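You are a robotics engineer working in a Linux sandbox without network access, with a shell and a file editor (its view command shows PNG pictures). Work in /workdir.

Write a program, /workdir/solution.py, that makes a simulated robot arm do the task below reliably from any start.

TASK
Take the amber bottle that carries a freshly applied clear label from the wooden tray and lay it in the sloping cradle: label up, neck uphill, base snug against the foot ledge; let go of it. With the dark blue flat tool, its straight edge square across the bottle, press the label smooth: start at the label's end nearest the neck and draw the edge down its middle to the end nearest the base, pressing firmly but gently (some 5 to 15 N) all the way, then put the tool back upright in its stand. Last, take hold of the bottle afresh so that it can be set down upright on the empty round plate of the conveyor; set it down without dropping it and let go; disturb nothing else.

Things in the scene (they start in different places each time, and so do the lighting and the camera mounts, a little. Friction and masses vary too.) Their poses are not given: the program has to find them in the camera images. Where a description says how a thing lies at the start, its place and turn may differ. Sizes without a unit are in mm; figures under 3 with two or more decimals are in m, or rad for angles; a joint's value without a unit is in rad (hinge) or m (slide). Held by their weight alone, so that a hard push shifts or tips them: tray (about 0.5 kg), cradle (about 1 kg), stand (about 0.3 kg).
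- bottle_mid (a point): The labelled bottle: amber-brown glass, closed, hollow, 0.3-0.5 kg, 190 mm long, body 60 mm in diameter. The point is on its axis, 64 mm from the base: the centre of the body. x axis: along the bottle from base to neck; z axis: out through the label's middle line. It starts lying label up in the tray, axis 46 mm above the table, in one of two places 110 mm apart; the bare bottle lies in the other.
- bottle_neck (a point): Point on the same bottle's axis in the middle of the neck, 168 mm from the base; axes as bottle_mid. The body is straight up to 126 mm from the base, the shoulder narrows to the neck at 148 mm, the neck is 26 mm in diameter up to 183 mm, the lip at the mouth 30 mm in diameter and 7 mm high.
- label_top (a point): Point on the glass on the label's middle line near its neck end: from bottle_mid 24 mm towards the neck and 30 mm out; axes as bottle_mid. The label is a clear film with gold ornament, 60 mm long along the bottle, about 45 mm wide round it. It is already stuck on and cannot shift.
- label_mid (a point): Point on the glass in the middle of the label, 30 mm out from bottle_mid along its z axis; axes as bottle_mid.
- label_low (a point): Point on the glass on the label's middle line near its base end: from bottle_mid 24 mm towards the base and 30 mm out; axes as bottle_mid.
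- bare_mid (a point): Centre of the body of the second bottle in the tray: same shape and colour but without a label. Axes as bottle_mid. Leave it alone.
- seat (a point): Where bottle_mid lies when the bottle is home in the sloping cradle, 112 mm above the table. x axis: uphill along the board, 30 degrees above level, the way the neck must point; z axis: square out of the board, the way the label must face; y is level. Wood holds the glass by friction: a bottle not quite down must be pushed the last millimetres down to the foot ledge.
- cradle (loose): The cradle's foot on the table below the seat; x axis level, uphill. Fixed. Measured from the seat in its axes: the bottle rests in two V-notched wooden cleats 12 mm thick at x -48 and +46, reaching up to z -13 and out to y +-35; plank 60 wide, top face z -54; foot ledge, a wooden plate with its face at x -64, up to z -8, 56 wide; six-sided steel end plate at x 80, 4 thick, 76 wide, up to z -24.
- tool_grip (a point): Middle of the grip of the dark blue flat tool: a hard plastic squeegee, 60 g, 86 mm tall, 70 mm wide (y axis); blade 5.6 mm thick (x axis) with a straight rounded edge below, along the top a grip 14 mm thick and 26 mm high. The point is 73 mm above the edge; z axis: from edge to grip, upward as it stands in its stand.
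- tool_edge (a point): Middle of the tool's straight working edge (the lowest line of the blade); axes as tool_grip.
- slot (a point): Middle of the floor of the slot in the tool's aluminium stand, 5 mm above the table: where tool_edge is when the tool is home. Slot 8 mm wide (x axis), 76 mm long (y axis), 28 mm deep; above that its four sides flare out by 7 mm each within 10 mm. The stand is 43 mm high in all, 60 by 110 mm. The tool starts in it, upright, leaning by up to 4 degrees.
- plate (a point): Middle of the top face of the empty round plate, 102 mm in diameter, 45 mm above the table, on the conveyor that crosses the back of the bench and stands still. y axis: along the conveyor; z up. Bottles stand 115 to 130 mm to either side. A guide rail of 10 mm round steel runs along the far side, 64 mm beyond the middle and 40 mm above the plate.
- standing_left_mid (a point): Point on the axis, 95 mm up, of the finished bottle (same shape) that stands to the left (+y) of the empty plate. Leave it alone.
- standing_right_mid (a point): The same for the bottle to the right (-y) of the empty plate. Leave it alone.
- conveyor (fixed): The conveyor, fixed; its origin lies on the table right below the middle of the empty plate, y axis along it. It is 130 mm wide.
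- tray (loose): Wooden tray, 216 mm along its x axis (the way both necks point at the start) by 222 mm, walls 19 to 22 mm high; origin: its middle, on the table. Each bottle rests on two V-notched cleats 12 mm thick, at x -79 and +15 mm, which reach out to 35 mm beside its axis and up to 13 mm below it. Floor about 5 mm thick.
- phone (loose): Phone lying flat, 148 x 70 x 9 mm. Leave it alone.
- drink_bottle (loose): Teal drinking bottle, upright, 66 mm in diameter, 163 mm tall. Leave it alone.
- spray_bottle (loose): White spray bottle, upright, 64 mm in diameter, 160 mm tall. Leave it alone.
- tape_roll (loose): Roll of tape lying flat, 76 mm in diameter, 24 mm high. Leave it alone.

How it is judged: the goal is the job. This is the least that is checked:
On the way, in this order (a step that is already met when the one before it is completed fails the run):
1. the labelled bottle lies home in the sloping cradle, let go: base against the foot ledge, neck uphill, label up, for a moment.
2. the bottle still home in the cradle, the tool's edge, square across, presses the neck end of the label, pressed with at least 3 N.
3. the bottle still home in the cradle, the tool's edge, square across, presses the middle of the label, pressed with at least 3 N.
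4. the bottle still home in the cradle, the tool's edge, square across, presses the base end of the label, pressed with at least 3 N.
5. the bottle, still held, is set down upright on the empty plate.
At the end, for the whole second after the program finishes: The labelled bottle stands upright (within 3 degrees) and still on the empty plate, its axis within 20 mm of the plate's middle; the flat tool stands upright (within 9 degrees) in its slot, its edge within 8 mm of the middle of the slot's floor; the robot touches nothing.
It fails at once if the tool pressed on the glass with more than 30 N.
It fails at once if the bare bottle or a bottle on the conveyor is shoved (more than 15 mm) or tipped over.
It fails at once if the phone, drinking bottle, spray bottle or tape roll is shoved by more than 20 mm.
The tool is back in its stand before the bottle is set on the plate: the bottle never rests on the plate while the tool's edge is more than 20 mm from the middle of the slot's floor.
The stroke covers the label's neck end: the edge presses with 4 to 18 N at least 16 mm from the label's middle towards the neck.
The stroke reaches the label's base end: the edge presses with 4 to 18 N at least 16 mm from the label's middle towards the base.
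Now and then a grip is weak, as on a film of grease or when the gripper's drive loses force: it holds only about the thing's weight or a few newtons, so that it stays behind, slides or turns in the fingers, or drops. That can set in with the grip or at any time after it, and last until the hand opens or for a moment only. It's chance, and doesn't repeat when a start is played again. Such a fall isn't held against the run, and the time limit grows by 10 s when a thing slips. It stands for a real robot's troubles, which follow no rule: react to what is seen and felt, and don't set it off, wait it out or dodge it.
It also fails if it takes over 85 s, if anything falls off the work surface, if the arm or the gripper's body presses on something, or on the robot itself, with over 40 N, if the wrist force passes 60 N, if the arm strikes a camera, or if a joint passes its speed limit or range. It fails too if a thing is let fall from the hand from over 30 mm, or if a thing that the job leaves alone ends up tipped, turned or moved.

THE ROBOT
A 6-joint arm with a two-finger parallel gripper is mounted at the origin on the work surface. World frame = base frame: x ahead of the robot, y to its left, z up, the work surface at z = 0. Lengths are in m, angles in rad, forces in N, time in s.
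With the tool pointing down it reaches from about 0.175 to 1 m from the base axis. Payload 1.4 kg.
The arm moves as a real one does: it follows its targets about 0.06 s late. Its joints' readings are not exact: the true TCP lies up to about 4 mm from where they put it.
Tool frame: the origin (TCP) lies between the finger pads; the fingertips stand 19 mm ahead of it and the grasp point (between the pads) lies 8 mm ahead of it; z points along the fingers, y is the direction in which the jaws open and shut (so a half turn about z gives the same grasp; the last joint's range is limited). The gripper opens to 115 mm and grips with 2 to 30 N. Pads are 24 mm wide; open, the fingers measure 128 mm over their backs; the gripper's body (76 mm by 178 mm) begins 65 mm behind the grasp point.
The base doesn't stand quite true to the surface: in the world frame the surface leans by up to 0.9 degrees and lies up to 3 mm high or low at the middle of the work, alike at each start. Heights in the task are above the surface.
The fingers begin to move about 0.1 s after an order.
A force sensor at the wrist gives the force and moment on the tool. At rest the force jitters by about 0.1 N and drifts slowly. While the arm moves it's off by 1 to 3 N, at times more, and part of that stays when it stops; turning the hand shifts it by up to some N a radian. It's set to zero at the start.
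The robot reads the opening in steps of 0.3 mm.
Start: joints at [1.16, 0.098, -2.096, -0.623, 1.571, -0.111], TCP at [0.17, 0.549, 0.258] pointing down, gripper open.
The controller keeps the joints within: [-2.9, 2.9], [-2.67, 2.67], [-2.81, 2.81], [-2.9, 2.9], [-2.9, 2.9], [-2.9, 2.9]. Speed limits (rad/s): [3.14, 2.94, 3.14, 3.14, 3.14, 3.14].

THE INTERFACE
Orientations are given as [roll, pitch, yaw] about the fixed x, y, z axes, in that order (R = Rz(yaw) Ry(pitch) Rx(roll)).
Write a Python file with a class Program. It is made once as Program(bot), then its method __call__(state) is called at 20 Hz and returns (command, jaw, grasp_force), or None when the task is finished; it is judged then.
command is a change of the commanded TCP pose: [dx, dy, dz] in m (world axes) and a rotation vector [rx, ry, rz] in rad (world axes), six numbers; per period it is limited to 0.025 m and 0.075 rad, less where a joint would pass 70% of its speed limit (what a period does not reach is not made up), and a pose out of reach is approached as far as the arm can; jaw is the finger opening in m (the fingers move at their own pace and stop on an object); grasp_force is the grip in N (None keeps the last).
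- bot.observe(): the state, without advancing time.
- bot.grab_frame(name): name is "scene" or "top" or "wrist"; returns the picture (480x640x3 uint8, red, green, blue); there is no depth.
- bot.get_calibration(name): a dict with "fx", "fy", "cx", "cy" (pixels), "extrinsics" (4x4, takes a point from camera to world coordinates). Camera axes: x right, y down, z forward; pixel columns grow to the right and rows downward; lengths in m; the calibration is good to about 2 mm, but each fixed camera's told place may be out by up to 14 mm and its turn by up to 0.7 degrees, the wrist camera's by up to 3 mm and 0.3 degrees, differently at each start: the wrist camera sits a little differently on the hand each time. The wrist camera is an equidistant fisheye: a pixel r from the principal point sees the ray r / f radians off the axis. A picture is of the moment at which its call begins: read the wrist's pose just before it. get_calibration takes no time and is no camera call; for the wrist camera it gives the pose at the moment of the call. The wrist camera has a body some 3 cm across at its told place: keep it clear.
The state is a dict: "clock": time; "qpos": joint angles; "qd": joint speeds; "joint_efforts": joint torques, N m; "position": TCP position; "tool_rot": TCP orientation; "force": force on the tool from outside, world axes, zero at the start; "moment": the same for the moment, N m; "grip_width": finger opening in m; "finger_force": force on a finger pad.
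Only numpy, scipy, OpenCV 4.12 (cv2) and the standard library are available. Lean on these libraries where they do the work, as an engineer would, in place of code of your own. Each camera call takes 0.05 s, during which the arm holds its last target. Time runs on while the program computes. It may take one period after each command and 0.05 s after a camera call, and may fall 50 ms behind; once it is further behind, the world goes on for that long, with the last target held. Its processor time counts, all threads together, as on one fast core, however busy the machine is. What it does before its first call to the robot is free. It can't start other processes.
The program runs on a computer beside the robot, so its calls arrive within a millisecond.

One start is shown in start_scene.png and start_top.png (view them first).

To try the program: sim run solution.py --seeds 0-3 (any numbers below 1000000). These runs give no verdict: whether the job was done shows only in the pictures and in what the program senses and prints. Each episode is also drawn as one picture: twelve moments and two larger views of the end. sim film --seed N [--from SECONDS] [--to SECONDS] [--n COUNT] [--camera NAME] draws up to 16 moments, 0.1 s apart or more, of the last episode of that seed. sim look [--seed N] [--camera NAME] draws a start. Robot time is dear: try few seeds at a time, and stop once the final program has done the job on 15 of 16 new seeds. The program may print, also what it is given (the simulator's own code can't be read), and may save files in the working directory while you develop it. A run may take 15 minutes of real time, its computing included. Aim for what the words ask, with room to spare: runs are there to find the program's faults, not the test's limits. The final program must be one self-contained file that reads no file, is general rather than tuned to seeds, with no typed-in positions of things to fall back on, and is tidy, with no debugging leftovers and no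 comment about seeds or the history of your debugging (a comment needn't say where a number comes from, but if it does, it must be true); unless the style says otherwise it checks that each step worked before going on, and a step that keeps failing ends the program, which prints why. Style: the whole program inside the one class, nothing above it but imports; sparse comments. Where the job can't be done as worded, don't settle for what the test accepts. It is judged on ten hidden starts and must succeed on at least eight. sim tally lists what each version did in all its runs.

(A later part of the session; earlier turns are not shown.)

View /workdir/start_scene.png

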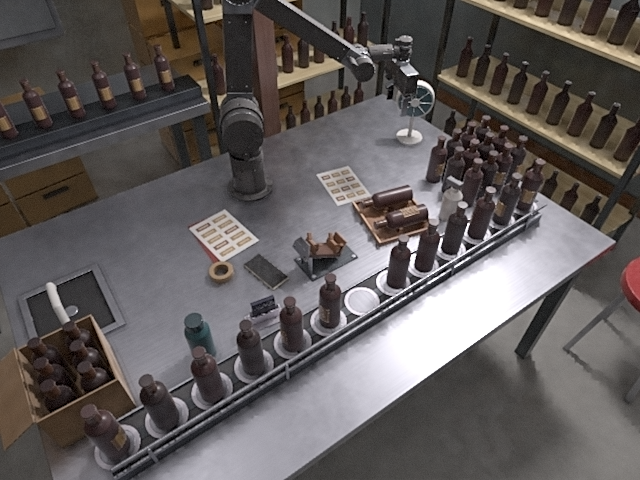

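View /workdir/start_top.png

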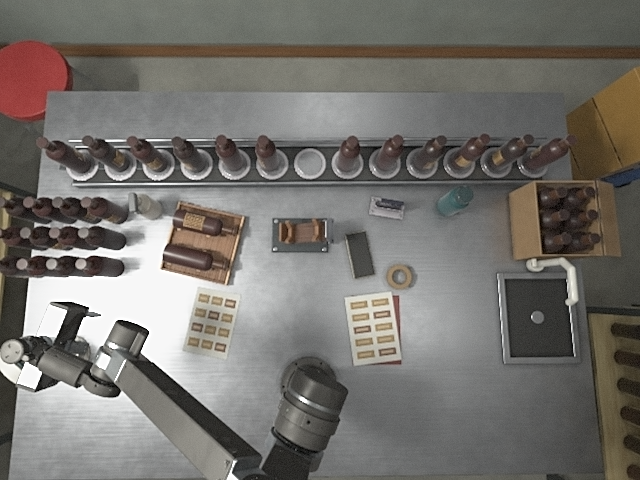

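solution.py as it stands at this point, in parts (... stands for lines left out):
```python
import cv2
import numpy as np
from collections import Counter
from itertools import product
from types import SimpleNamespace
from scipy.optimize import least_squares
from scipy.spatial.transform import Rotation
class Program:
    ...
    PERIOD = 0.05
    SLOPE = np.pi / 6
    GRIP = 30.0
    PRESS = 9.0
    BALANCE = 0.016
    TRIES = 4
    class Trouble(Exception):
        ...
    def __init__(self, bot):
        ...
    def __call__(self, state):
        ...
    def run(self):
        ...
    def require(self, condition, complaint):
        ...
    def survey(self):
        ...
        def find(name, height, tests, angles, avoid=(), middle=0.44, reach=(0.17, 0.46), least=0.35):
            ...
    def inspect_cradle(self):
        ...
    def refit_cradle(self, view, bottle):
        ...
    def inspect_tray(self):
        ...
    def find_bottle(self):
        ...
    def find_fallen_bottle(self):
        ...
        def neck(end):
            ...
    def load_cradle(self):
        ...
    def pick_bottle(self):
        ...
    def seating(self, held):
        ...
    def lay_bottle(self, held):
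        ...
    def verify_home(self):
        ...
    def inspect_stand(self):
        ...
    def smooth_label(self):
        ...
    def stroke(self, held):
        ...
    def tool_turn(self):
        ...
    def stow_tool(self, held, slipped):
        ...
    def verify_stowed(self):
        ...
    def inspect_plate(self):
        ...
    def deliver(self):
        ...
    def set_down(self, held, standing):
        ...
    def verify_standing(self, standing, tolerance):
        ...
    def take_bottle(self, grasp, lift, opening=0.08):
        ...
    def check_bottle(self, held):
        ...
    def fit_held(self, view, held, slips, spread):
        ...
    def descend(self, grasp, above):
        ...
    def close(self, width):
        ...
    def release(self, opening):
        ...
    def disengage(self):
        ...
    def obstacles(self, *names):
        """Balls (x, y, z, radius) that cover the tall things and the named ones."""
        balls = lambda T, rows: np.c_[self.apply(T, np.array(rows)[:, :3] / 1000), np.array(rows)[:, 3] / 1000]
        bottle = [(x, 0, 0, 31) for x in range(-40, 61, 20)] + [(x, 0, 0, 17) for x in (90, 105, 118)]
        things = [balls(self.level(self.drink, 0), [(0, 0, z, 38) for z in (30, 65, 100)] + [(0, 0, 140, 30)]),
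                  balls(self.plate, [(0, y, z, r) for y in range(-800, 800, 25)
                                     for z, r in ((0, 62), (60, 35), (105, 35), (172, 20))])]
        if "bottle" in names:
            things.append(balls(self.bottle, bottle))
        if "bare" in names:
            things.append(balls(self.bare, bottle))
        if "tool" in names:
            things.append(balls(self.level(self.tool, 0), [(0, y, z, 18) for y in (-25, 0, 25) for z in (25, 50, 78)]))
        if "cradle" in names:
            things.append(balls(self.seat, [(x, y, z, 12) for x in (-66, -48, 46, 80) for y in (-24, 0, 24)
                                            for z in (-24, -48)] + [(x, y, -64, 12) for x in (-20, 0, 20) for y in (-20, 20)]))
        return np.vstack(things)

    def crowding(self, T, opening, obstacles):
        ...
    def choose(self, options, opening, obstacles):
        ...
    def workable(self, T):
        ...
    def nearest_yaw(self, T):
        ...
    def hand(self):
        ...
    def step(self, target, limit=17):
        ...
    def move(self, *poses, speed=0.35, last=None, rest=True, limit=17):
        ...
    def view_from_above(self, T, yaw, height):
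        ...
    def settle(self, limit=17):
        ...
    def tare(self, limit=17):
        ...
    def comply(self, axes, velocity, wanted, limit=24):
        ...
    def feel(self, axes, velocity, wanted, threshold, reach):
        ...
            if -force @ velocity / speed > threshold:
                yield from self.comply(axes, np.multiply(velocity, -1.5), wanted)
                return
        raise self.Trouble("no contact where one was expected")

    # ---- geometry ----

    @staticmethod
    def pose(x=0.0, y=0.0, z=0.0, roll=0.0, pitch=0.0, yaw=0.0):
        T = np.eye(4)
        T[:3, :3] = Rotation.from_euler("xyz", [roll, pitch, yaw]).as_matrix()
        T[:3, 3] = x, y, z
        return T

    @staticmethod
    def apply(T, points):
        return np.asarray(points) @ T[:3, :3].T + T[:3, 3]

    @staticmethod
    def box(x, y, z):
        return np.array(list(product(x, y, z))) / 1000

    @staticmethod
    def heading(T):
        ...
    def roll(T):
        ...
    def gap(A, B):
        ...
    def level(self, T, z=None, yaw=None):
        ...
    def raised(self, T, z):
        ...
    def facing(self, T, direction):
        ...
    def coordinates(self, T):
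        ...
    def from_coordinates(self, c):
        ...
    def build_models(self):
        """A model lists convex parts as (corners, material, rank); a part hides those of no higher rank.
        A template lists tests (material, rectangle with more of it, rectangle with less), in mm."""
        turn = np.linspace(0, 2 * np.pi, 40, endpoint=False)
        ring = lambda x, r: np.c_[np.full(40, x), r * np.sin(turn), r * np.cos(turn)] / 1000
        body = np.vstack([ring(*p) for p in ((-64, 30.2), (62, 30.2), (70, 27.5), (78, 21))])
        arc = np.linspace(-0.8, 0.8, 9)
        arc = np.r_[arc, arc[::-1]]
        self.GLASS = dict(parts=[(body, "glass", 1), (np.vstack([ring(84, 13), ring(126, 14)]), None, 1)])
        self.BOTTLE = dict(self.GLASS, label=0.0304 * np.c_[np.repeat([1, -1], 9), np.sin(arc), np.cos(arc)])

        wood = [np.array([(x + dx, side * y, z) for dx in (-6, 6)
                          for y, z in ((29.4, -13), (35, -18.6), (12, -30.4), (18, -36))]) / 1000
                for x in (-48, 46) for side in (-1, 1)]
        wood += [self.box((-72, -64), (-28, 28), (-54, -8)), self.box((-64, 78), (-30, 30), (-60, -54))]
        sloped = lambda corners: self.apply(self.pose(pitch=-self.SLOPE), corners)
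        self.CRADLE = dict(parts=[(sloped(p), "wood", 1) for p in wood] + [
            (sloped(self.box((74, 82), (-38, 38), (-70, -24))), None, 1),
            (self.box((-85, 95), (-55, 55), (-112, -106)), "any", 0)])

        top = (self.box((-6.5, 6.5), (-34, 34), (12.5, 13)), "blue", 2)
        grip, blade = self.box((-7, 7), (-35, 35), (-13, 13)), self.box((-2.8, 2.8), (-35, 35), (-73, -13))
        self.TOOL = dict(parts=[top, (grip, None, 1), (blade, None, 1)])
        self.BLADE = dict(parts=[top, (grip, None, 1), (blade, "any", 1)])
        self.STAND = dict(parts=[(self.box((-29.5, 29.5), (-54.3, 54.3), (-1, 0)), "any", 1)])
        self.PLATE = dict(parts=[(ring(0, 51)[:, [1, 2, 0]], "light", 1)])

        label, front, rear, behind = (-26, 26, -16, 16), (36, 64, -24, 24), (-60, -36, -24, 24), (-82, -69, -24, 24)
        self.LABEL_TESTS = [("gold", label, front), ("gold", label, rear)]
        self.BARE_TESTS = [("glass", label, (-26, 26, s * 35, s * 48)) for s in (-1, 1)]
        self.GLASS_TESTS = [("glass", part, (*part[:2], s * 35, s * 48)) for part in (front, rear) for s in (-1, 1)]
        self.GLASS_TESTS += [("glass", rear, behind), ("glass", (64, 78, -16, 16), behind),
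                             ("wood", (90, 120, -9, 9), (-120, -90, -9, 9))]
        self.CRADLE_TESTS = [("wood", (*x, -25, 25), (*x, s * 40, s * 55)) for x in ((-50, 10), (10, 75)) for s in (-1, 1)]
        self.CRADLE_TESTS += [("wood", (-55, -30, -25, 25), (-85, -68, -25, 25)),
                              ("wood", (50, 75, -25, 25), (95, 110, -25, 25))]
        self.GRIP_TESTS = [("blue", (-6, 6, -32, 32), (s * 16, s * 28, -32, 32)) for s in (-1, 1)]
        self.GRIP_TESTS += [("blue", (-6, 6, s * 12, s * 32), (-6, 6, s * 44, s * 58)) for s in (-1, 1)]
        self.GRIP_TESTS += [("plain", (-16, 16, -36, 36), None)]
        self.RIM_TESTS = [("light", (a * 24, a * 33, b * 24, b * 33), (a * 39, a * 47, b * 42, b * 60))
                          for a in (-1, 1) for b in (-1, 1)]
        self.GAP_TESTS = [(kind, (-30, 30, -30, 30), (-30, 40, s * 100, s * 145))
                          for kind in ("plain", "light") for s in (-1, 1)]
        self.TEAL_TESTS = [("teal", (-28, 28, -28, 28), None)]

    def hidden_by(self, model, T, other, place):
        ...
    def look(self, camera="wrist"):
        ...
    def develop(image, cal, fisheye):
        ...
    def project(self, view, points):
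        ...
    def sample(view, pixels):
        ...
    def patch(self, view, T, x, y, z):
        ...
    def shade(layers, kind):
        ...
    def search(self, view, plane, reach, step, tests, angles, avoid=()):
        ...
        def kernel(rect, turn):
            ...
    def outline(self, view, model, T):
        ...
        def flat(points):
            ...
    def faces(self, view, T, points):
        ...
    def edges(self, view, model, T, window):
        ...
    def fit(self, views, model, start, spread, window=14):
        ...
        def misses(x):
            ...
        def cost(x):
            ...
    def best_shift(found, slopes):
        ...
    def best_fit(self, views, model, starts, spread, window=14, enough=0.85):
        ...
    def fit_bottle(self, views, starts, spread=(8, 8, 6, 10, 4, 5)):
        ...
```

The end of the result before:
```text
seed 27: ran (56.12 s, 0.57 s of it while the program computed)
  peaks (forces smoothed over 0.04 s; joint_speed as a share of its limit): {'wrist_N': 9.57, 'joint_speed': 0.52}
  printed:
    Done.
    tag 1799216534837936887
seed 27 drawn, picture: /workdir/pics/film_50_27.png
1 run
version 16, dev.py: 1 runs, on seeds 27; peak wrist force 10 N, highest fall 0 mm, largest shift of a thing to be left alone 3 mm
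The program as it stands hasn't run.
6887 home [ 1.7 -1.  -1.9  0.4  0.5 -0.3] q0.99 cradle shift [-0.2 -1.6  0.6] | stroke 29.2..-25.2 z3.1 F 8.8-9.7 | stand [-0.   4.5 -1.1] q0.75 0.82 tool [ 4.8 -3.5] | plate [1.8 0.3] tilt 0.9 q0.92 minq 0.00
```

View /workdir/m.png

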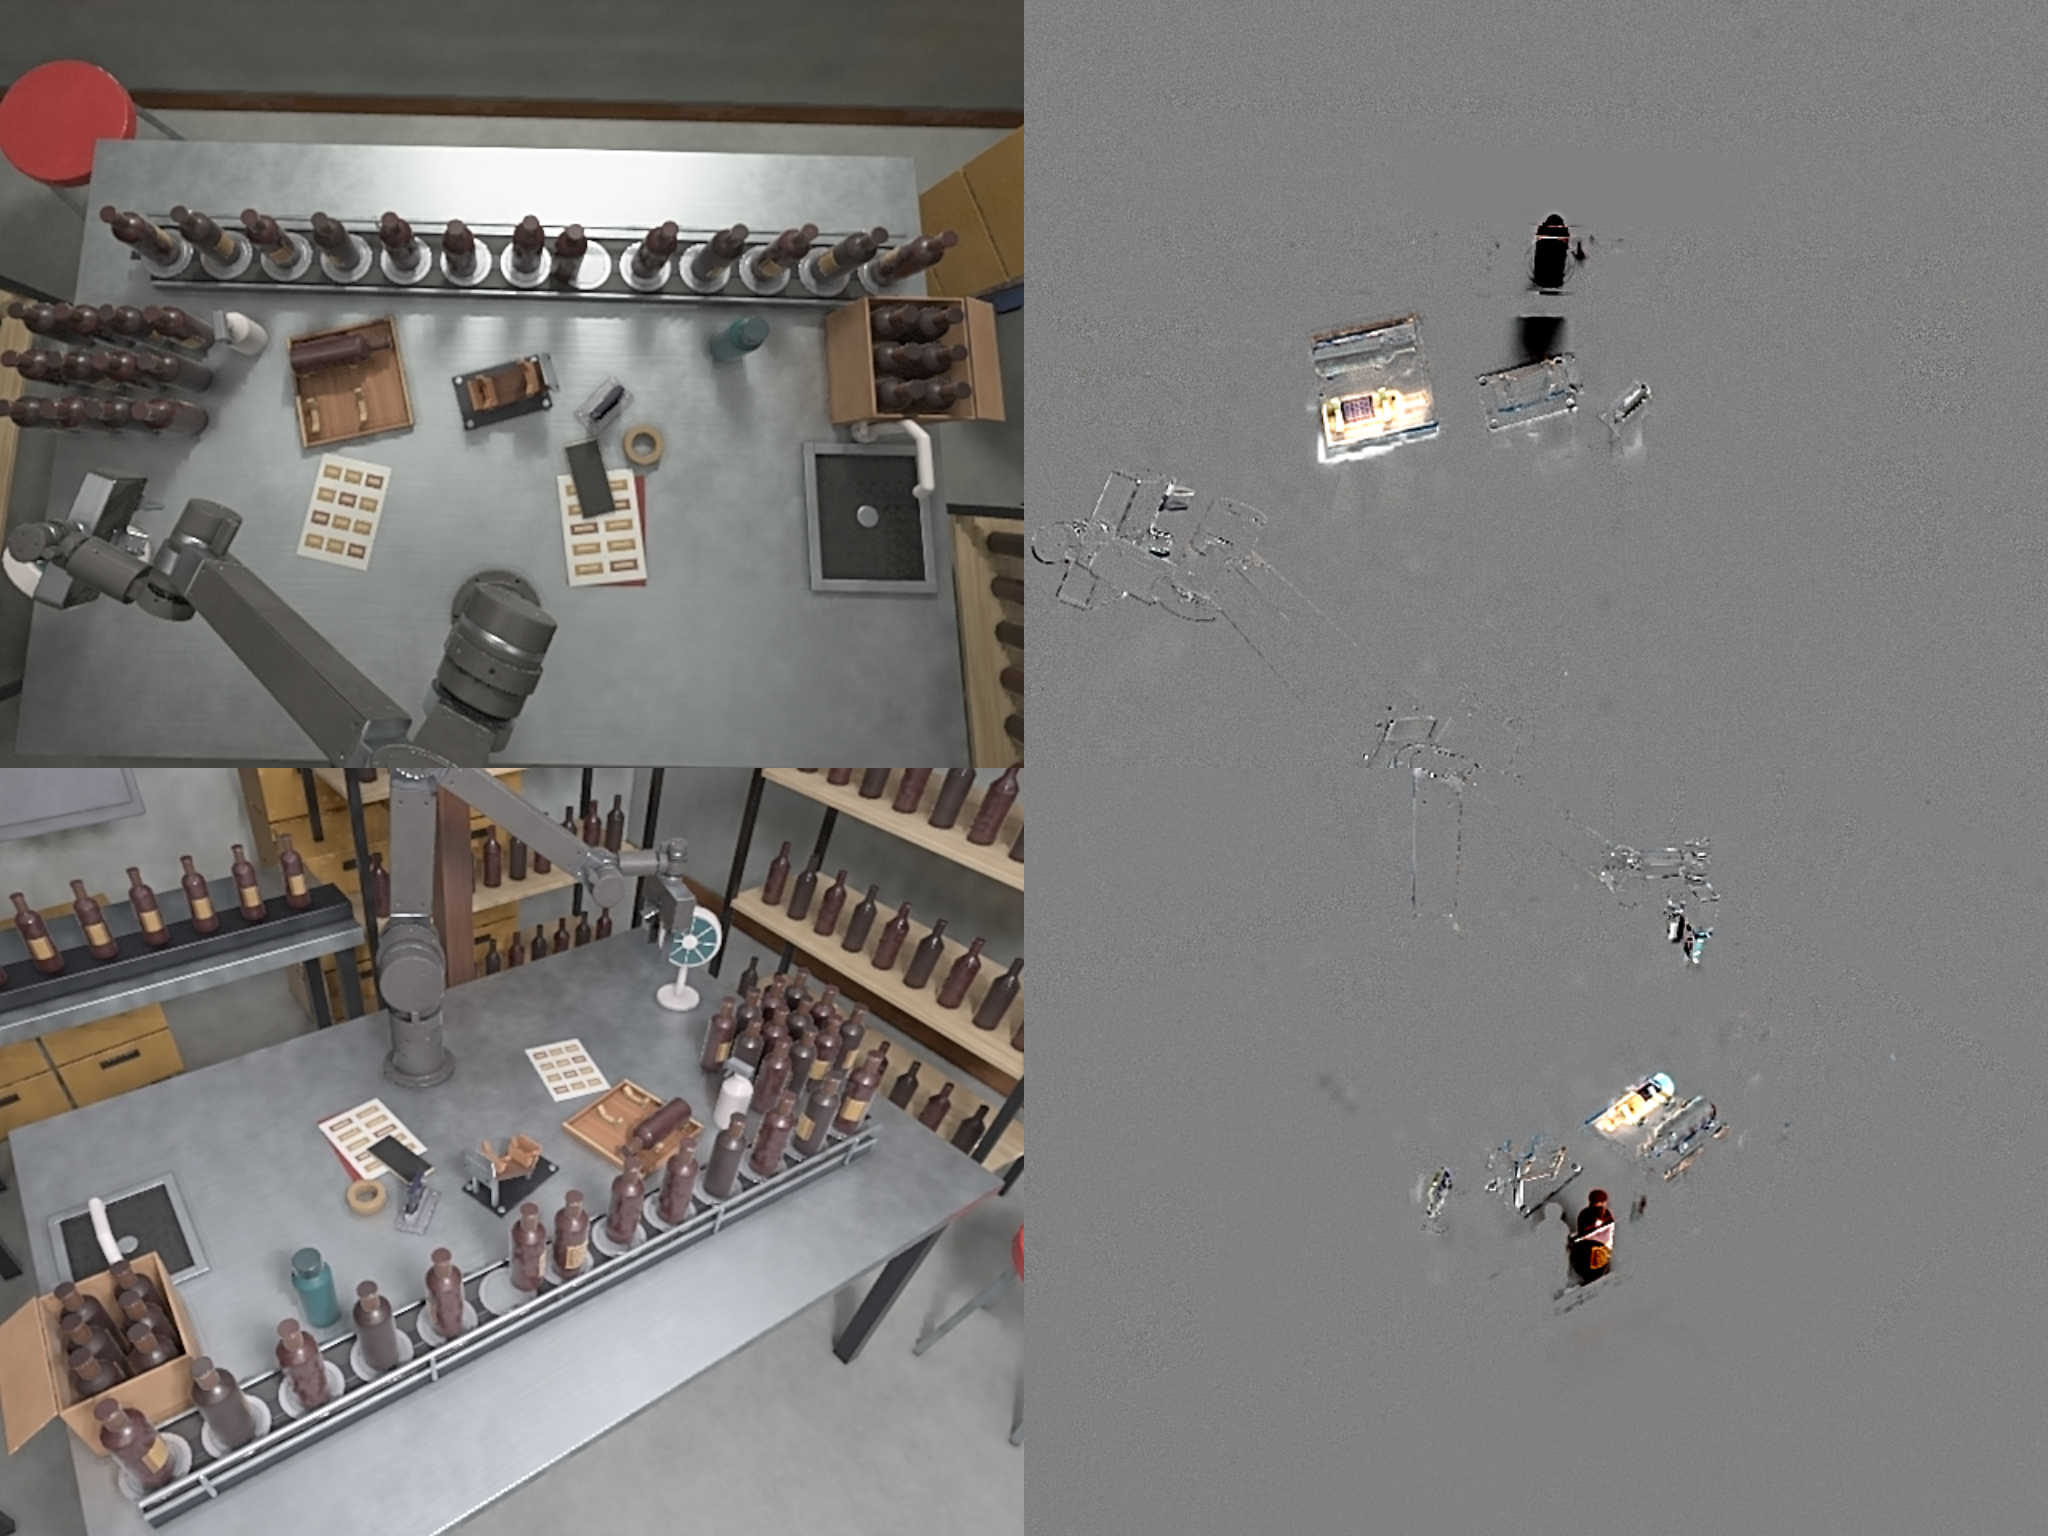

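```bash
cd /workdir && awk 'length>120{print FILENAME": "FNR": "length}' solution.py; python3 -m pyflakes solution.py 2>&1 | head; wc -l solution.py; sed -n 1,480p solution.py
```

```text
solution.py: 151: 121
solution.py: 254: 124
solution.py: 385: 128
solution.py: 497: 127
solution.py: 700: 123
936 solution.py
import cv2
import numpy as np
from collections import Counter
from itertools import product
from types import SimpleNamespace
from scipy.optimize import least_squares
from scipy.spatial.transform import Rotation


class Program:
    """Lays the labelled bottle in the cradle, smooths its label and stands it on the conveyor.

    The job is a generator that yields one command per period. Poses are 4x4 matrices."""

    PERIOD = 0.05
    SLOPE = np.pi / 6
    GRIP = 30.0
    PRESS = 9.0
    BALANCE = 0.016
    TRIES = 4

    class Trouble(Exception):
        """A step went wrong and may be tried again."""

    def __init__(self, bot):
        self.bot = bot
        self.build_models()
        self.state = bot.observe()
        self.target = self.hand
        self.jaw = 0.09
        self.held_width = None
        self.camera_error = self.tool_blue = 0.0
        self.seat = self.slot = None
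        self.in_tray = self.stowed = True
        self.loaded = self.smoothed = self.delivered = False
        self.job = self.run()

    def __call__(self, state):
        self.state = state
        try:
            return next(self.job), self.jaw, self.GRIP
        except StopIteration:
            print("Done.")
        except self.Trouble as why:
            print(f"Giving up: {why}")
        return None

    # ---- the job ----

    def run(self):
        self.survey()
        failures = Counter()
        while not self.delivered:
            if self.seat is None:
                step = self.inspect_cradle
            elif not self.stowed:
                step = self.verify_stowed
            elif not self.loaded:
                step = self.load_cradle
            else:
                step = self.deliver if self.smoothed else self.smooth_label
            try:
                yield from step()
            except self.Trouble as why:
                print(f"{self.state['clock']:.1f} s, {step.__name__}: {why}")
                failures[step] += 1
                yield from self.disengage()
                if failures[step] >= self.TRIES:
                    raise self.Trouble(f"{step.__name__} failed {self.TRIES} times, last because {why}")

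    def require(self, condition, complaint):
        if not condition:
            raise self.Trouble(complaint)

    def survey(self):
        """Rough places from the overhead camera."""
        top = self.look("top")

        def find(name, height, tests, angles, avoid=(), middle=0.44, reach=(0.17, 0.46), least=0.35):
            score, T = self.search(top, self.pose(middle, 0, height), reach, 0.005, tests, angles, avoid)
            self.require(score > least, f"cannot see the {name}")
            return T

        self.bottle = find("labelled bottle", 0.07, self.LABEL_TESTS + self.GLASS_TESTS, range(0, 360, 10))
        self.bottle[2, 3] = 0.046
        self.cradle = find("cradle", 0.075, self.CRADLE_TESTS, range(-180, 0, 10))
        self.plate = find("empty plate", 0.045, self.RIM_TESTS + self.GAP_TESTS, [0],
                          middle=self.cradle[0, 3] + 0.27, reach=(0.16, 0.3))
        taken = [(self.cradle, 0.11), (self.bottle, 0.2)]
        self.tool = find("tool", 0.085, self.GRIP_TESTS, range(-90, 90, 10), taken, reach=(0.14, 0.46))
        self.drink = find("drinking bottle", 0.09, self.TEAL_TESTS, [0], reach=(0.2, 0.65), least=0)

    def inspect_cradle(self):
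        view = yield from self.view_from_above(self.cradle, self.heading(self.cradle) + np.pi, 0.22)
        _, T = self.search(view, self.cradle, (0.045, 0.045), 0.002, self.CRADLE_TESTS, range(-15, 16, 3))
        self.cradle = T
        T, agree = self.fit([view], self.CRADLE, self.level(T, 0.112), (8, 8, 3, 0.1, 0.1, 4), 20)
        self.require(agree > 0.6, "cannot make out the cradle")
        self.cradle, self.seat = T, T @ self.pose(pitch=-self.SLOPE)

    def refit_cradle(self, view, bottle):
        model = self.hidden_by(self.CRADLE, self.cradle, self.BOTTLE, bottle)
        T, agree = self.fit([view], model, self.cradle, (3, 3, 2.5, 0.1, 0.1, 1))
        if agree > 0.5:
            self.cradle, self.seat = T, T @ self.pose(pitch=-self.SLOPE)

    def inspect_tray(self):
        view = yield from self.view_from_above(self.bottle, self.heading(self.bottle) + np.pi, 0.2)
        plane = self.pose(z=0.02) @ self.bottle
        _, T = self.search(view, plane, (0.05, 0.15), 0.003, self.LABEL_TESTS + self.GLASS_TESTS, range(-15, 16, 3))
        self.bottle, agree = self.fit([view], self.BOTTLE, self.level(T, 0.046), (8, 8, 3, 8, 0.3, 4), 20)
        _, T = self.search(view, T, (0.02, 0.13), 0.004, self.GLASS_TESTS, [0], [(self.bottle, 0.08)])
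        self.bare = self.level(T, 0.046)
        self.require(agree > 0.6, "cannot make out the bottle in the tray")

    def find_bottle(self):
        """Looks where the bottle last was, then all over the bench."""
        view = yield from self.view_from_above(self.bottle, self.nearest_yaw(self.bottle), 0.23)
        for guess in (self.bottle, self.seat @ self.pose(roll=self.roll(self.bottle))):
            T, agree = self.fit_bottle([view], [guess])
            if agree > 0.75 and self.gap(T, self.bare) > 0.04:
                self.bottle = T
                return
        self.bottle = yield from self.find_fallen_bottle()

    def find_fallen_bottle(self):
        """It may lie either way round, propped up at either end, with its label out of sight."""
        self.jaw = 0.115
        overview = yield from self.view_from_above(self.pose(self.plate[0, 3] - 0.17), 0.0, 0.42)
        bench = self.pose(self.plate[0, 3] - 0.28, 0, 0.05)
        places = []
        for tests in (self.LABEL_TESTS + self.GLASS_TESTS, self.BARE_TESTS + self.GLASS_TESTS):
            avoid = [(self.bare @ self.pose(x), 0.05) for x in (-0.04, 0, 0.04, 0.08)]
            for _ in range(2):
                places.append(self.search(overview, bench, (0.2, 0.5), 0.005, tests, range(0, 360, 10), avoid)[1])
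                avoid.append((places[-1], 0.04))
        ends = lambda T: [T, T @ self.pose(0.012, yaw=np.pi)]
        spread = (8, 8, 10, 10, 6, 5)
        T, _ = self.best_fit([overview], self.GLASS, [S for T in places + [self.seat] for S in ends(T)], spread, 20)
        yaw = self.nearest_yaw(T)
        views = []
        for side in (-0.03, 0.03):
            views.append((yield from self.view_from_above(self.level(T) @ self.pose(y=side), yaw, 0.24)))
        T, _ = self.fit(views, self.GLASS, T, spread, 20)

        def neck(end):
            strips = [self.patch(views[1], end, (90, 115), y, 0).mean((0, 1)) for y in ((-8, 8), (-28, -19), (19, 28))]
            return min(np.linalg.norm((strips[0] - beside) * (2, 2, 1)) for beside in strips[1:])

        T = max(ends(self.level(T)), key=neck)
        rests = [(0.035, 0)] + [(z, s * pitch) for z, pitch in ((0.05, 0.2), (0.07, 0.5), (0.115, 0.5)) for s in (-1, 1)]
        starts = [self.level(T, z) @ self.pose(roll=np.pi, pitch=pitch) for z, pitch in rests]
        T, agree = self.fit_bottle(views, starts, spread)
        self.require(agree > 0.5, "cannot find the bottle")
        return T

    def load_cradle(self):
        yield from (self.inspect_tray() if self.in_tray else self.find_bottle())
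        self.in_tray = False
        miss = np.linalg.inv(self.seat) @ self.bottle
        self.loaded = self.smoothed and np.hypot(*miss[1:3, 0]) < 0.1 and np.linalg.norm(miss[:3, 3]) < 0.012
        # A bottle that has rolled takes several grips to turn label up.
        for _ in range(self.TRIES):
            if not self.loaded:
                yield from self.lay_bottle((yield from self.pick_bottle()))
                yield from self.verify_home()
                self.loaded = self.smoothed or abs(self.roll(self.bottle)) < np.radians(9)
        self.require(self.loaded, "the label does not face up")

    def pick_bottle(self):
        lying = self.facing(self.bottle, (0, 0, 1))
        roll = 0.0 if self.smoothed else np.clip(self.roll(self.bottle), -0.8, 0.8)
        urgency = 0.02 if abs(roll) > 0.7 else 0.006
        options = [(lying @ self.pose(self.BALANCE + x, 0, z, r, p) @ self.pose(roll=np.pi, yaw=yaw),
                    0.2 * abs(x) + 0.3 * z + 0.008 * abs(p) + urgency * abs(r - roll) + 0.002 * (yaw == 0))
                   for x, z, r, p, yaw in product((0, -0.02, 0.02), (0, 0.008), np.radians(range(-45, 46, 15)),
                                                  np.radians((0, -20, 20)), (np.pi, 0))]
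        grasp = self.choose(options, 0.08, self.obstacles("bare", "tool", "cradle"))
        return (yield from self.take_bottle(grasp, lying[:3, 2]))

    def seating(self, held):
        """The hand pose that lays the bottle home, its label as nearly up as the room for the hand allows."""
        held = self.facing(held, (0, 0, -1)) if self.smoothed else held
        obstacles = self.obstacles("bare", "tool", "cradle")
        for roll in sorted(np.radians(range(-180, 180, 3)), key=abs):
            T = self.seat @ self.pose(roll=roll) @ np.linalg.inv(held)
            if abs(T[2, 1]) < 0.65 and self.crowding(T, 0.08, obstacles) < 0.015:
                return T
        raise self.Trouble("the bottle lies badly in the fingers")

    def lay_bottle(self, held):
        above = lambda x, z: self.pose(*self.seat[:3, :3] @ (x, 0, z)) @ home
        home = self.seating(held)
        if self.gap(self.bottle, self.seat) > 0.02:
            height = 0.15 if (np.linalg.inv(self.cradle) @ self.target)[0, 3] < -0.1 else 0.25
            yield from self.move(self.raised(self.target, height), self.raised(above(0.03, 0.06), height),
                                 above(0.02, 0.025), speed=0.3, last=0.15)
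        else:
            yield from self.move(above(0.01, 0.014), speed=0.15)
        held, view = self.check_bottle(held)
        self.refit_cradle(view, self.hand @ held)
        home = self.seating(held)
        yield from self.move(above(0.005, 0.006), speed=0.08)
        yield from self.tare()
        # The cradle slides easily: touch the ledge lightly, then keep the load upright.
        axes = self.seat[:3, :3]
        yield from self.feel(axes, (-0.006, 0, 0), (None, None, None), 1.0, 0.014)
        yield from self.feel(axes, (0, 0, -0.008), (1.5, 0, None), 2.4, 0.014)
        for _ in range(8):
            yield from self.comply(axes, (0, 0, 0), (2.5, 0, 3.5))
        self.bottle = self.hand @ held
        yield from self.release(0.08)

    def verify_home(self):
        if self.target[0, 1] > 0:
            eye = self.seat @ self.pose(0, -0.011, 0.09, roll=np.pi, yaw=np.pi)
        else:
            eye = self.seat @ self.pose(-0.03, 0.011, 0.13, roll=np.pi)
        yield from self.move(self.target @ self.pose(z=-0.06), eye)
        view = self.look()
        self.bottle, agree = self.fit_bottle([view], [self.bottle])
        self.require(agree > 0.5, "the bottle is not in the cradle")
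        self.refit_cradle(view, self.bottle)
        miss = np.linalg.inv(self.seat) @ self.bottle
        self.require(np.hypot(*miss[1:3, 0]) < 0.07 and abs(miss[1, 3]) < 0.004, "the bottle lies askew in the cradle")
        self.require(self.smoothed or miss[0, 3] < 0.004, "the bottle is not down on the ledge")

    def inspect_stand(self):
        """Finds the tool and its stand; tells whether the one is in the other."""
        rough = self.tool if self.slot is None else self.level(self.slot, 0.085)
        view = yield from self.view_from_above(rough, self.nearest_yaw(rough @ self.pose(yaw=np.pi / 2)), 0.22)
        reach = 0.045 if self.slot is None else 0.02
        score, T = self.search(view, rough, (reach, reach), 0.002, self.GRIP_TESTS, range(-21, 22, 3))
        starts = [self.level(T, 0.005) @ self.pose(yaw=a) for a in (0, -0.1, 0.1)]
        starts = starts if self.slot is None else [self.slot] + starts
        slot, agree = self.best_fit([view], self.STAND, starts, (4, 4, 3, 0.1, 0.1, 3), enough=0.75)
        tool, _ = self.fit([view], self.TOOL, self.level(T, 0.078, self.heading(slot)), (4, 3, 2, 0.3, 0.3, 0.5))
        # An empty slot is dark too, but not blue.
        blue = self.shade(self.patch(view, tool, (-5, 5), (-30, 30), 13), "navy").mean()
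        if score > 0.55 and self.slot is None:
            self.drink[:2, 3] += tool[:2, 3] - rough[:2, 3]
            self.tool, self.tool_blue = tool, blue
        if agree > 0.4:
            self.slot, self.tool = slot, tool
        return score > 0.55 and blue > 0.55 * self.tool_blue and agree > 0.4 and self.gap(tool, slot) < 0.011

    def smooth_label(self):
        self.require((yield from self.inspect_stand()), "cannot make out the tool in its stand")
        home = self.level(self.slot, 0.078)
        home = home @ self.pose(y=np.clip((np.linalg.inv(home) @ self.tool)[1, 3], -0.003, 0.003))
        options = []
        for lean, side in product(np.radians((0, -8, 8, -16, 16, -24, 24)), (1, -1)):
            T = home @ self.pose(z=0.005, roll=lean) @ self.pose(roll=np.pi, yaw=side * np.pi / 2)
            options.append((T, 0.015 * abs(lean) + 0.0025 * abs(self.coordinates(T)[5] - self.coordinates(self.target)[5])))
        grasp = self.choose(options, 0.036, self.obstacles("bottle"))
        self.jaw = 0.036
        yield from self.descend(grasp, self.pose(z=0.045) @ grasp)
        yield from self.close(0.014)
        self.stowed = False
        held = np.linalg.inv(self.hand) @ self.level(self.hand @ np.linalg.inv(grasp) @ home, 0.078)
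        seen, _ = self.fit([self.look()], self.TOOL, self.hand @ held, (1.5, 5, 0.3, 0.1, 0.1, 0.3), 24)
        self.tool_as_seen = np.linalg.inv(self.hand) @ seen
        self.require(self.state["finger_force"] > self.GRIP / 2, "the grip on the tool is weak")
        complaint = yield from self.stroke(held)
        self.smoothed = complaint is None
        yield from self.stow_tool(held, slipped=not self.smoothed)
        self.require(self.smoothed, complaint)

    def stroke(self, held):
        """Draws the edge down the label; returns what went wrong, if anything did."""
        bottle = self.level(self.bottle, self.seat[2, 3], self.heading(self.seat)) @ self.pose(pitch=-self.SLOPE)
        spin = min((0, np.pi), key=lambda a: abs(self.coordinates(bottle @ self.pose(yaw=a) @ np.linalg.inv(held))[5]))
        at = lambda x, z: bottle @ self.pose(x, 0, 0.103 + z, yaw=spin) @ np.linalg.inv(held)
        edge = lambda: (np.linalg.inv(bottle) @ self.hand @ held)[:3, 3] - (0, 0, 0.103)
        yield from self.move(self.raised(self.target, 0.31), self.raised(at(0.029, 0.06), 0.31), at(0.029, 0.028))
        tool = self.hand @ self.tool_as_seen
        model = self.hidden_by(self.BOTTLE, self.bottle, self.TOOL, tool)
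        seen, agree = self.fit([self.look()], model, self.bottle, (4, 4, 2, 3, 0.3, 0.5))
        if agree < 0.3:
            self.loaded = False
            return "the bottle is no longer home"
        # Label and tool are seen by the same camera, so its own error cancels.
        axes = bottle[:3, :3]
        bottle = bottle @ self.pose(axes[:, 0] @ (seen - bottle - tool + self.hand @ held)[:3, 3])
        yield from self.tare()
        while edge()[2] > -0.006:
            velocity = (np.clip(2 * (0.029 - edge()[0]), -0.01, 0.01), 0, -0.025 if edge()[2] > 0.009 else -0.008)
            if (yield from self.comply(axes, velocity, (None, None, None)))[2] > 1.8:
                break
        touch, pressing = edge()[2], False
        complaint = None if -0.006 < touch < 0.008 else "the tool has slid in the fingers"
        started = self.state["clock"]
        while not complaint and edge()[0] > -0.026:
            force = yield from self.comply(axes, (-0.022 if pressing else -0.003, 0, 0), (None, None, self.PRESS))
            pressing |= force[2] > 0.8 * self.PRESS
            late = self.state["clock"] - started > (6 if pressing else 1.3)
            if late or edge()[2] < touch - 0.003 or (pressing and force[2] < 5):
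                complaint = "the tool gave way under the pressure"
        yield from self.move(at(edge()[0] - 0.002, max(touch, 0) + 0.03), speed=0.12, rest=False)
        return complaint

    def tool_turn(self):
        """How far the tool has turned between the pads."""
        grasped = self.hand @ self.tool_as_seen
        starts = [grasped @ self.pose(roll=a) for a in np.radians((0, -8, 8, -16, 16, -24, 24, -32, 32))]
        T, agree = self.best_fit([self.look()], self.BLADE, starts, (0.3, 0.7, 2.5, 4, 0.05, 0.05), 8, enough=1)
        return self.roll(np.linalg.inv(grasped) @ T) if agree > 0.4 else 0.0

    def stow_tool(self, held, slipped):
        at = lambda z, turn: self.level(self.slot, 0.078 + z) @ np.linalg.inv(held @ self.pose(roll=turn))
        height = lambda: (self.hand @ held)[2, 3] - 0.078
        yield from self.move(self.raised(self.target, 0.31), self.raised(at(0, 0), 0.31), at(0.068, 0))
        guess = self.tool_turn() if slipped else 0.0
        for turn in (guess, None, guess - 0.25, guess + 0.25):
            turn = self.tool_turn() if turn is None else turn
            if turn:
                yield from self.move(at(0.068, turn), speed=0.15)
            yield from self.tare()
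            while height() > -0.007:
                near = height() < 0.012
                force = yield from self.comply(np.eye(3), (0, 0, -0.009 if near else -0.04), (0, 0, None))
                if force[2] > (1.5 if near else 3):
                    break
            yield from self.step(self.pose(z=0.0015) @ self.target)
            if height() < 0.024:
                break
            yield from self.move(at(0.068, turn), speed=0.15)
        self.require(height() < 0.024, "the tool does not go into its slot")
        yield from self.release(0.036)
        yield from self.move(self.raised(self.target, 0.15), rest=False)
        yield from self.verify_stowed()

    def verify_stowed(self):
        self.stowed = yield from self.inspect_stand()
        self.require(self.stowed, "the tool is not in its stand")

    def inspect_plate(self):
        view = yield from self.view_from_above(self.pose(-0.06) @ self.plate, np.pi / 3, 0.29)
        _, T = self.search(view, self.plate, (0.045, 0.045), 0.002, self.RIM_TESTS, [0])
        T, agree = self.fit([view], self.PLATE, T, (8, 8, 2, 0.1, 0.1, 0.01), 20)
        self.require(agree > 0.6, "cannot make out the plate")
        self.plate = T

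    def deliver(self):
        self.jaw = 0.085
        yield from self.inspect_plate()
        view = yield from self.view_from_above(self.bottle, self.heading(self.seat) + np.pi, 0.24)
        self.loaded = False
        self.bottle, agree = self.fit([view], self.BOTTLE, self.bottle, (4, 4, 2, 5, 0.3, 1))
        self.require(agree > 0.5, "the bottle is not in the cradle")
        # Gripped aslant, the bottle stands upright with the hand reaching back over the rail.
        slant = self.pose(self.BALANCE, pitch=self.SLOPE) @ self.pose(roll=np.pi, yaw=np.pi)
        grasp = self.facing(self.bottle, (0, 0, 1)) @ slant
        held = yield from self.take_bottle(grasp, self.seat[:3, :3] @ (0.2, 0, 1))
        standing = self.level(self.plate, yaw=np.pi) @ self.pose(z=0.064, pitch=-np.pi / 2)
        at = lambda z: self.pose(z=z) @ standing @ np.linalg.inv(self.facing(held, (0, 0, -1)))
        try:
            yield from self.move(self.raised(self.target, 0.24), self.pose(-0.12) @ at(0.13), at(0.13), speed=0.3)
            held, _ = self.check_bottle(held)
            yield from self.move(at(0.025), speed=0.09, limit=12)
            yield from self.set_down(held, standing)
        except self.Trouble as why:
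            if self.gap(self.target, at(0)) > 0.05:
                raise
            print(f"{self.state['clock']:.1f} s, over the plate: {why}")
            yield from self.disengage()
            self.require((yield from self.verify_standing(standing, 0.04)), why)
            grasp = self.facing(self.bottle, (1, 0, 0)) @ slant
            held = yield from self.take_bottle(grasp, (0, 0, 1), opening=0.072)
            yield from self.set_down(held, standing)
        self.require((yield from self.verify_standing(standing, 0.015)), "the bottle does not stand on the plate")
        self.delivered = True

    def set_down(self, held, standing):
        held, _ = self.check_bottle(held)
        yield from self.move(self.pose(z=0.007) @ standing @ np.linalg.inv(self.facing(held, (0, 0, -1))), speed=0.08)
        yield from self.tare()
        yield from self.feel(np.eye(3), (0, 0, -0.01), (None, None, None), 2.0, 0.016)
        for _ in range(8):
            yield from self.comply(np.eye(3), (0, 0, 0), (0, 0, 5))
        self.bottle = self.hand @ held
        yield from self.release(0.069)

    def verify_standing(self, standing, tolerance):
        eye = self.pose(0.02, 0, 0.13) @ standing @ self.pose(self.BALANCE, pitch=self.SLOPE) @ self.pose(roll=np.pi, yaw=np.pi)
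        yield from self.move(self.pose(0.015, 0, 0.01) @ self.target, eye, speed=0.25)
        starts = [self.pose(y=y) @ standing for y in (0, -0.015, 0.015)]
        T, agree = self.fit_bottle([self.look()], starts, (3, 6, 6, 10, 2, 2))
        if agree > 0.5 and T[2, 0] > np.cos(0.07) and self.gap(T, standing) < tolerance:
            self.bottle = T
            return True
        return False

    # ---- grasping ----

    def take_bottle(self, grasp, lift, opening=0.08):
        """Grips the bottle, lifts it a little and checks that it came along; returns its pose in the hand."""
        self.jaw = opening
        yield from self.descend(grasp, grasp @ self.pose(z=-0.06))
        yield from self.close(0.06)
        before = self.fit_held(self.look(), np.linalg.inv(self.hand) @ self.bottle, [np.eye(4)], (3, 2, 3, 6, 0.5, 0.3))
        # The pads centre the bottle, so any sideways offset is the camera's error.
        if before[2, 2] < -0.5:
            self.camera_error += before[1, 3]
        before[1, 3] = 0.0
        yield from self.move(self.pose(*np.multiply(lift, 0.012)) @ self.target, speed=0.08)
        held, _ = self.check_bottle(before)
        slip = np.linalg.inv(before) @ held
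        self.require(np.linalg.norm(slip[:3, 3]) < 0.006 and np.hypot(*slip[1:3, 0]) < 0.07
                     and self.state["finger_force"] > self.GRIP / 2, "the grip on the bottle is weak")
        return held

    def check_bottle(self, held):
        """The bottle's pose in the hand, measured afresh if its label has moved in the picture."""
        view = self.look()
        square = self.hand @ self.facing(held, (0, 0, -1))
        corners = self.project(view, self.apply(square, self.box((-32, 26), (-17, 17), (25,))))
        (left, top), (right, bottom) = np.int32(np.clip([corners.min(0), corners.max(0)], 6, (630, 390)))
        detail = lambda v: v.layers[..., 2] - cv2.GaussianBlur(v.layers[..., 2], (0, 0), 4)
        if bottom - top > 30:
            match = cv2.matchTemplate(detail(view)[top - 4:bottom + 4, left - 4:right + 4],
                                      detail(self.held_view)[top:bottom, left:right], cv2.TM_CCOEFF_NORMED)
            if match[3:6, 3:6].max() >= max(match.max(), 0.55):
                self.bottle = self.hand @ held
                return held, view
        slips = [self.pose(x, pitch=p) for p, x in product((0, -0.22, 0.22), (0, -0.012, -0.025, -0.04))]
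        return self.fit_held(view, held, slips, (5, 1, 5, 6, 7, 0.3)), view

    def fit_held(self, view, held, slips, spread):
        square = self.facing(held, (0, 0, -1))
        turn = np.linalg.inv(square) @ held
        model = dict(self.BOTTLE, label=self.apply(turn, self.BOTTLE["label"]))
        enough = 0.8 if turn[2, 2] > 0.3 else 0.45
        T, agree = self.best_fit([view], model, [self.hand @ square @ S for S in slips], spread, 20, enough)
        if len(slips) > 1:
            T, agree = self.fit([view], model, T, spread)
        self.require(agree > 0.3, "cannot see the bottle in the fingers")
        self.bottle, self.held_view = T @ turn, view
        return np.linalg.inv(self.hand) @ self.bottle

    def descend(self, grasp, above):
        """Turns the hand while it is still high, then comes down, the last part slowly."""
        turn = np.abs(self.coordinates(grasp) - self.coordinates(self.target))[3:].max()
        high = [self.raised(above, self.target[2, 3])] if turn > 0.15 else []
        yield from self.move(*high, above, grasp, speed=0.3, last=0.12)

    def close(self, width):
        self.jaw = 0.0
        widths = []
        while len(widths) < 6 or (np.ptp(widths[-3:]) > 0.0004 and len(widths) < 40):
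            yield from self.step(self.target)
            widths.append(self.state["grip_width"])
        self.require(abs(widths[-1] - width) < 0.004, f"the fingers closed to {1000 * widths[-1]:.0f} mm")
        self.held_width = widths[-1]

    def release(self, opening):
        self.held_width, self.jaw = None, opening
        for _ in range(30):
            yield from self.step(self.target, limit=np.inf)
            if self.state["grip_width"] > opening - 0.005:
                break

    def disengage(self):
        """After trouble: puts down whatever is still between the fingers, opens them and rises."""
        self.held_width = None
        yield from self.settle(limit=np.inf)
        if self.jaw == 0:
            width = np.inf
            while width - self.state["grip_width"] > 0.0004:
                width = self.state["grip_width"]
                for _ in range(2):
                    yield from self.step(self.target, limit=np.inf)
            yield from self.tare(limit=np.inf)
            while self.state["grip_width"] > 0.003 and self.target[2, 3] > 0.03 and self.state["force"][2] < 4:
                if (yield from self.comply(np.eye(3), (0, 0, -0.03), (None, None, None), limit=np.inf))[2] > 2:
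                    yield from self.step(self.pose(z=0.003) @ self.target, limit=np.inf)
                    break
            yield from self.release(np.clip(self.state["grip_width"] + 0.011, 0.036, 0.115))
        yield from self.move(self.raised(self.target, 0.23 if self.target[2, 2] < -0.7 else 0.27), limit=np.inf)
        self.jaw = 0.09
```

```bash
cd /workdir && python3 - <<'E'
s=open('solution.py').read()
def rep(a,b):
    global s
    assert s.count(a)==1,(a,s.count(a)); s=s.replace(a,b)
rep("self.nearest_yaw(self.bottle), 0.23)","self.nearest_yaw(self.bottle), 0.26)")
rep("self.pose(y=side), yaw, 0.24)","self.pose(y=side), yaw, 0.26)")
rep("""        rests = [(0.035, 0)] + [(z, s * pitch) for z, pitch in ((0.05, 0.2), (0.07, 0.5), (0.115, 0.5)) for s in (-1, 1)]
""","""        rests = (0.035, 0), (0.05, -0.2), (0.05, 0.2), (0.07, -0.5), (0.07, 0.5), (0.115, -0.5), (0.115, 0.5)
""")
rep("""            options.append((T, 0.015 * abs(lean) + 0.0025 * abs(self.coordinates(T)[5] - self.coordinates(self.target)[5])))
""","""            swing = self.coordinates(T)[5] - self.coordinates(self.target)[5]
            options.append((T, 0.015 * abs(lean) + 0.0025 * abs(swing)))
""")
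rep("""        # Gripped aslant, the bottle stands upright with the hand reaching back over the rail.
        slant = self.pose(self.BALANCE, pitch=self.SLOPE) @ self.pose(roll=np.pi, yaw=np.pi)
        grasp = self.facing(self.bottle, (0, 0, 1)) @ slant
""","""        grasp = self.aslant(self.facing(self.bottle, (0, 0, 1)))
""")
rep("grasp = self.facing(self.bottle, (1, 0, 0)) @ slant","grasp = self.aslant(self.facing(self.bottle, (1, 0, 0)))")
rep("""        eye = self.pose(0.02, 0, 0.13) @ standing @ self.pose(self.BALANCE, pitch=self.SLOPE) @ self.pose(roll=np.pi, yaw=np.pi)
""","""        eye = self.pose(0.02, 0, 0.13) @ self.aslant(standing)
""")
rep("""    def take_bottle(self""","""    def aslant(self, bottle):
        \"\"\"The grasp with which the bottle stands upright while the hand reaches back over the rail.\"\"\"
        return bottle @ self.pose(self.BALANCE, pitch=self.SLOPE) @ self.pose(roll=np.pi, yaw=np.pi)

    def take_bottle(self""")
rep("""            things.append(balls(self.seat, [(x, y, z, 12) for x in (-66, -48, 46, 80) for y in (-24, 0, 24)
                                            for z in (-24, -48)] + [(x, y, -64, 12) for x in (-20, 0, 20) for y in (-20, 20)]))
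""","""            things.append(balls(self.seat, list(product((-66, -48, 46, 80), (-24, 0, 24), (-24, -48), [12]))))
            things.append(balls(self.seat, list(product((-20, 0, 20), (-20, 20), [-64], [12]))))
""")
rep("""        self.CRADLE_TESTS = [("wood", (*x, -25, 25), (*x, s * 40, s * 55)) for x in ((-50, 10), (10, 75)) for s in (-1, 1)]
""","""        self.CRADLE_TESTS = [("wood", (*x, -25, 25), (*x, s * 40, s * 55))
                             for x in ((-50, 10), (10, 75)) for s in (-1, 1)]
""")
rep("""        yield from (self.inspect_tray() if self.in_tray else self.find_bottle())
""","""        locate = self.inspect_tray if self.in_tray else self.find_bottle
        yield from locate()
""")
rep("""                yield from self.lay_bottle((yield from self.pick_bottle()))
""","""                held = yield from self.pick_bottle()
                yield from self.lay_bottle(held)
""")
rep("""        above = lambda x, z: self.pose(*self.seat[:3, :3] @ (x, 0, z)) @ home
        home = self.seating(held)
""","""        home = self.seating(held)
        above = lambda x, z: self.pose(*self.seat[:3, :3] @ (x, 0, z)) @ home
""")
rep("""            except self.Trouble as why:
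                print(f"{self.state['clock']:.1f} s, {step.__name__}: {why}")
""","""            except self.Trouble as why:
                self.report(f"{step.__name__}: {why}")
""")
rep("""            print(f"{self.state['clock']:.1f} s, over the plate: {why}")
""","""            self.report(f"over the plate: {why}")
""")
rep("""    def require(self""","""    def report(self, news):
        print(f"{self.state['clock']:.1f} s, {news}")

    def require(self""")
rep("""        self.require(self.loaded, "the label does not face up")
""","""        self.require(self.loaded, "the label does not face up")
        self.report(f"bottle in the cradle, label {abs(np.degrees(self.roll(self.bottle))):.0f} degrees from upright")
""")
rep("        touch, pressing = edge()[2], False\n","        touch, pressing = edge()[2], []\n")
rep("""            pressing |= force[2] > 0.8 * self.PRESS
""","""            if pressing or force[2] > 0.8 * self.PRESS:
                pressing.append(force[2])
""")
rep("""                complaint = "the tool gave way under the pressure"
""","""                complaint = "the tool gave way under the pressure"
        if not complaint:
            self.report(f"label pressed with {min(pressing):.1f} to {max(pressing):.1f} N")
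""")
rep("""        self.delivered = True
""","""        self.delivered = True
        self.report(f"bottle standing {1000 * self.gap(self.bottle, standing):.0f} mm from the plate's middle")
""")
rep("""        _, T = self.search(view, self.cradle, (0.045, 0.045), 0.002, self.CRADLE_TESTS, range(-15, 16, 3))
        self.cradle = T
        T, agree = self.fit([view], self.CRADLE, self.level(T, 0.112),""","""        _, self.cradle = self.search(view, self.cradle, (0.045, 0.045), 0.002, self.CRADLE_TESTS, range(-15, 16, 3))
        T, agree = self.fit([view], self.CRADLE, self.level(self.cradle, 0.112),""")
open('solution.py','w').write(s)
E
grep -n "image" solution.py; awk 'length>120{print FILENAME": "FNR": "length}' solution.py
```

```text
739:    def develop(image, cal, fisheye):
741:        r, g, b = cv2.split(cv2.GaussianBlur(image.astype(np.float32), (0, 0), 0.8) + 4)
746:        return SimpleNamespace(image=image, cal=cal, fisheye=fisheye, layers=layers,
```

```bash
cd /workdir && python3 - <<'E'
s=open('solution.py').read()
a="""SimpleNamespace(image=image, cal=cal,"""
assert a in s; s=s.replace(a,"SimpleNamespace(cal=cal,"); open('solution.py','w').write(s)
s=open('devtail.py').read()
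s+="""    @staticmethod
    def develop(image,cal,fe):
        v=Base.develop(image,cal,fe); v.image=image; return v
"""
open('devtail.py','w').write(s)
E
sim run solution.py --seeds 100-103
```

```text
seed 100: ran (56.96 s, 0.36 s of it while the program computed)
  peaks (forces smoothed over 0.04 s; joint_speed as a share of its limit): {'wrist_N': 9.61, 'joint_speed': 0.63}
  printed:
    14.5 s, bottle in the cradle, label 4 degrees from upright
    25.7 s, label pressed with 8.0 to 10.1 N
    39.1 s, deliver: the grip on the bottle is weak
    42.0 s, bottle in the cradle, label 13 degrees from upright
    55.6 s, bottle standing 2 mm from the plate's middle
    Done.
seed 101: ran (51.68 s, 0.38 s of it while the program computed)
  peaks (forces smoothed over 0.04 s; joint_speed as a share of its limit): {'wrist_N': 9.54, 'joint_speed': 0.5}
  printed:
    14.4 s, bottle in the cradle, label 2 degrees from upright
    26.9 s, label pressed with 7.4 to 9.5 N
    50.3 s, bottle standing 1 mm from the plate's middle
    Done.
seed 102: ran (52.15 s, 0.4 s of it while the program computed)
  peaks (forces smoothed over 0.04 s; joint_speed as a share of its limit): {'wrist_N': 9.97, 'joint_speed': 0.54}
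  printed:
    15.0 s, bottle in the cradle, label 2 degrees from upright
    27.1 s, label pressed with 6.4 to 9.5 N
    50.8 s, bottle standing 2 mm from the plate's middle
    Done.
seed 103: ran (70.44 s, 0.49 s of it while the program computed)
  peaks (forces smoothed over 0.04 s; joint_speed as a share of its limit): {'wrist_N': 10.34, 'joint_speed': 0.63}
  printed:
    14.1 s, bottle in the cradle, label 1 degrees from upright
    36.3 s, smooth_label: the tool has slid in the fingers
    46.7 s, label pressed with 7.7 to 10.5 N
    69.1 s, bottle standing 2 mm from the plate's middle
    Done.
seed 100 drawn, picture: /workdir/pics/film_54_100.png
seed 101 drawn, picture: /workdir/pics/film_54_101.png
seed 102 drawn, picture: /workdir/pics/film_54_102.png
seed 103 drawn, picture: /workdir/pics/film_54_103.png
4 run
```

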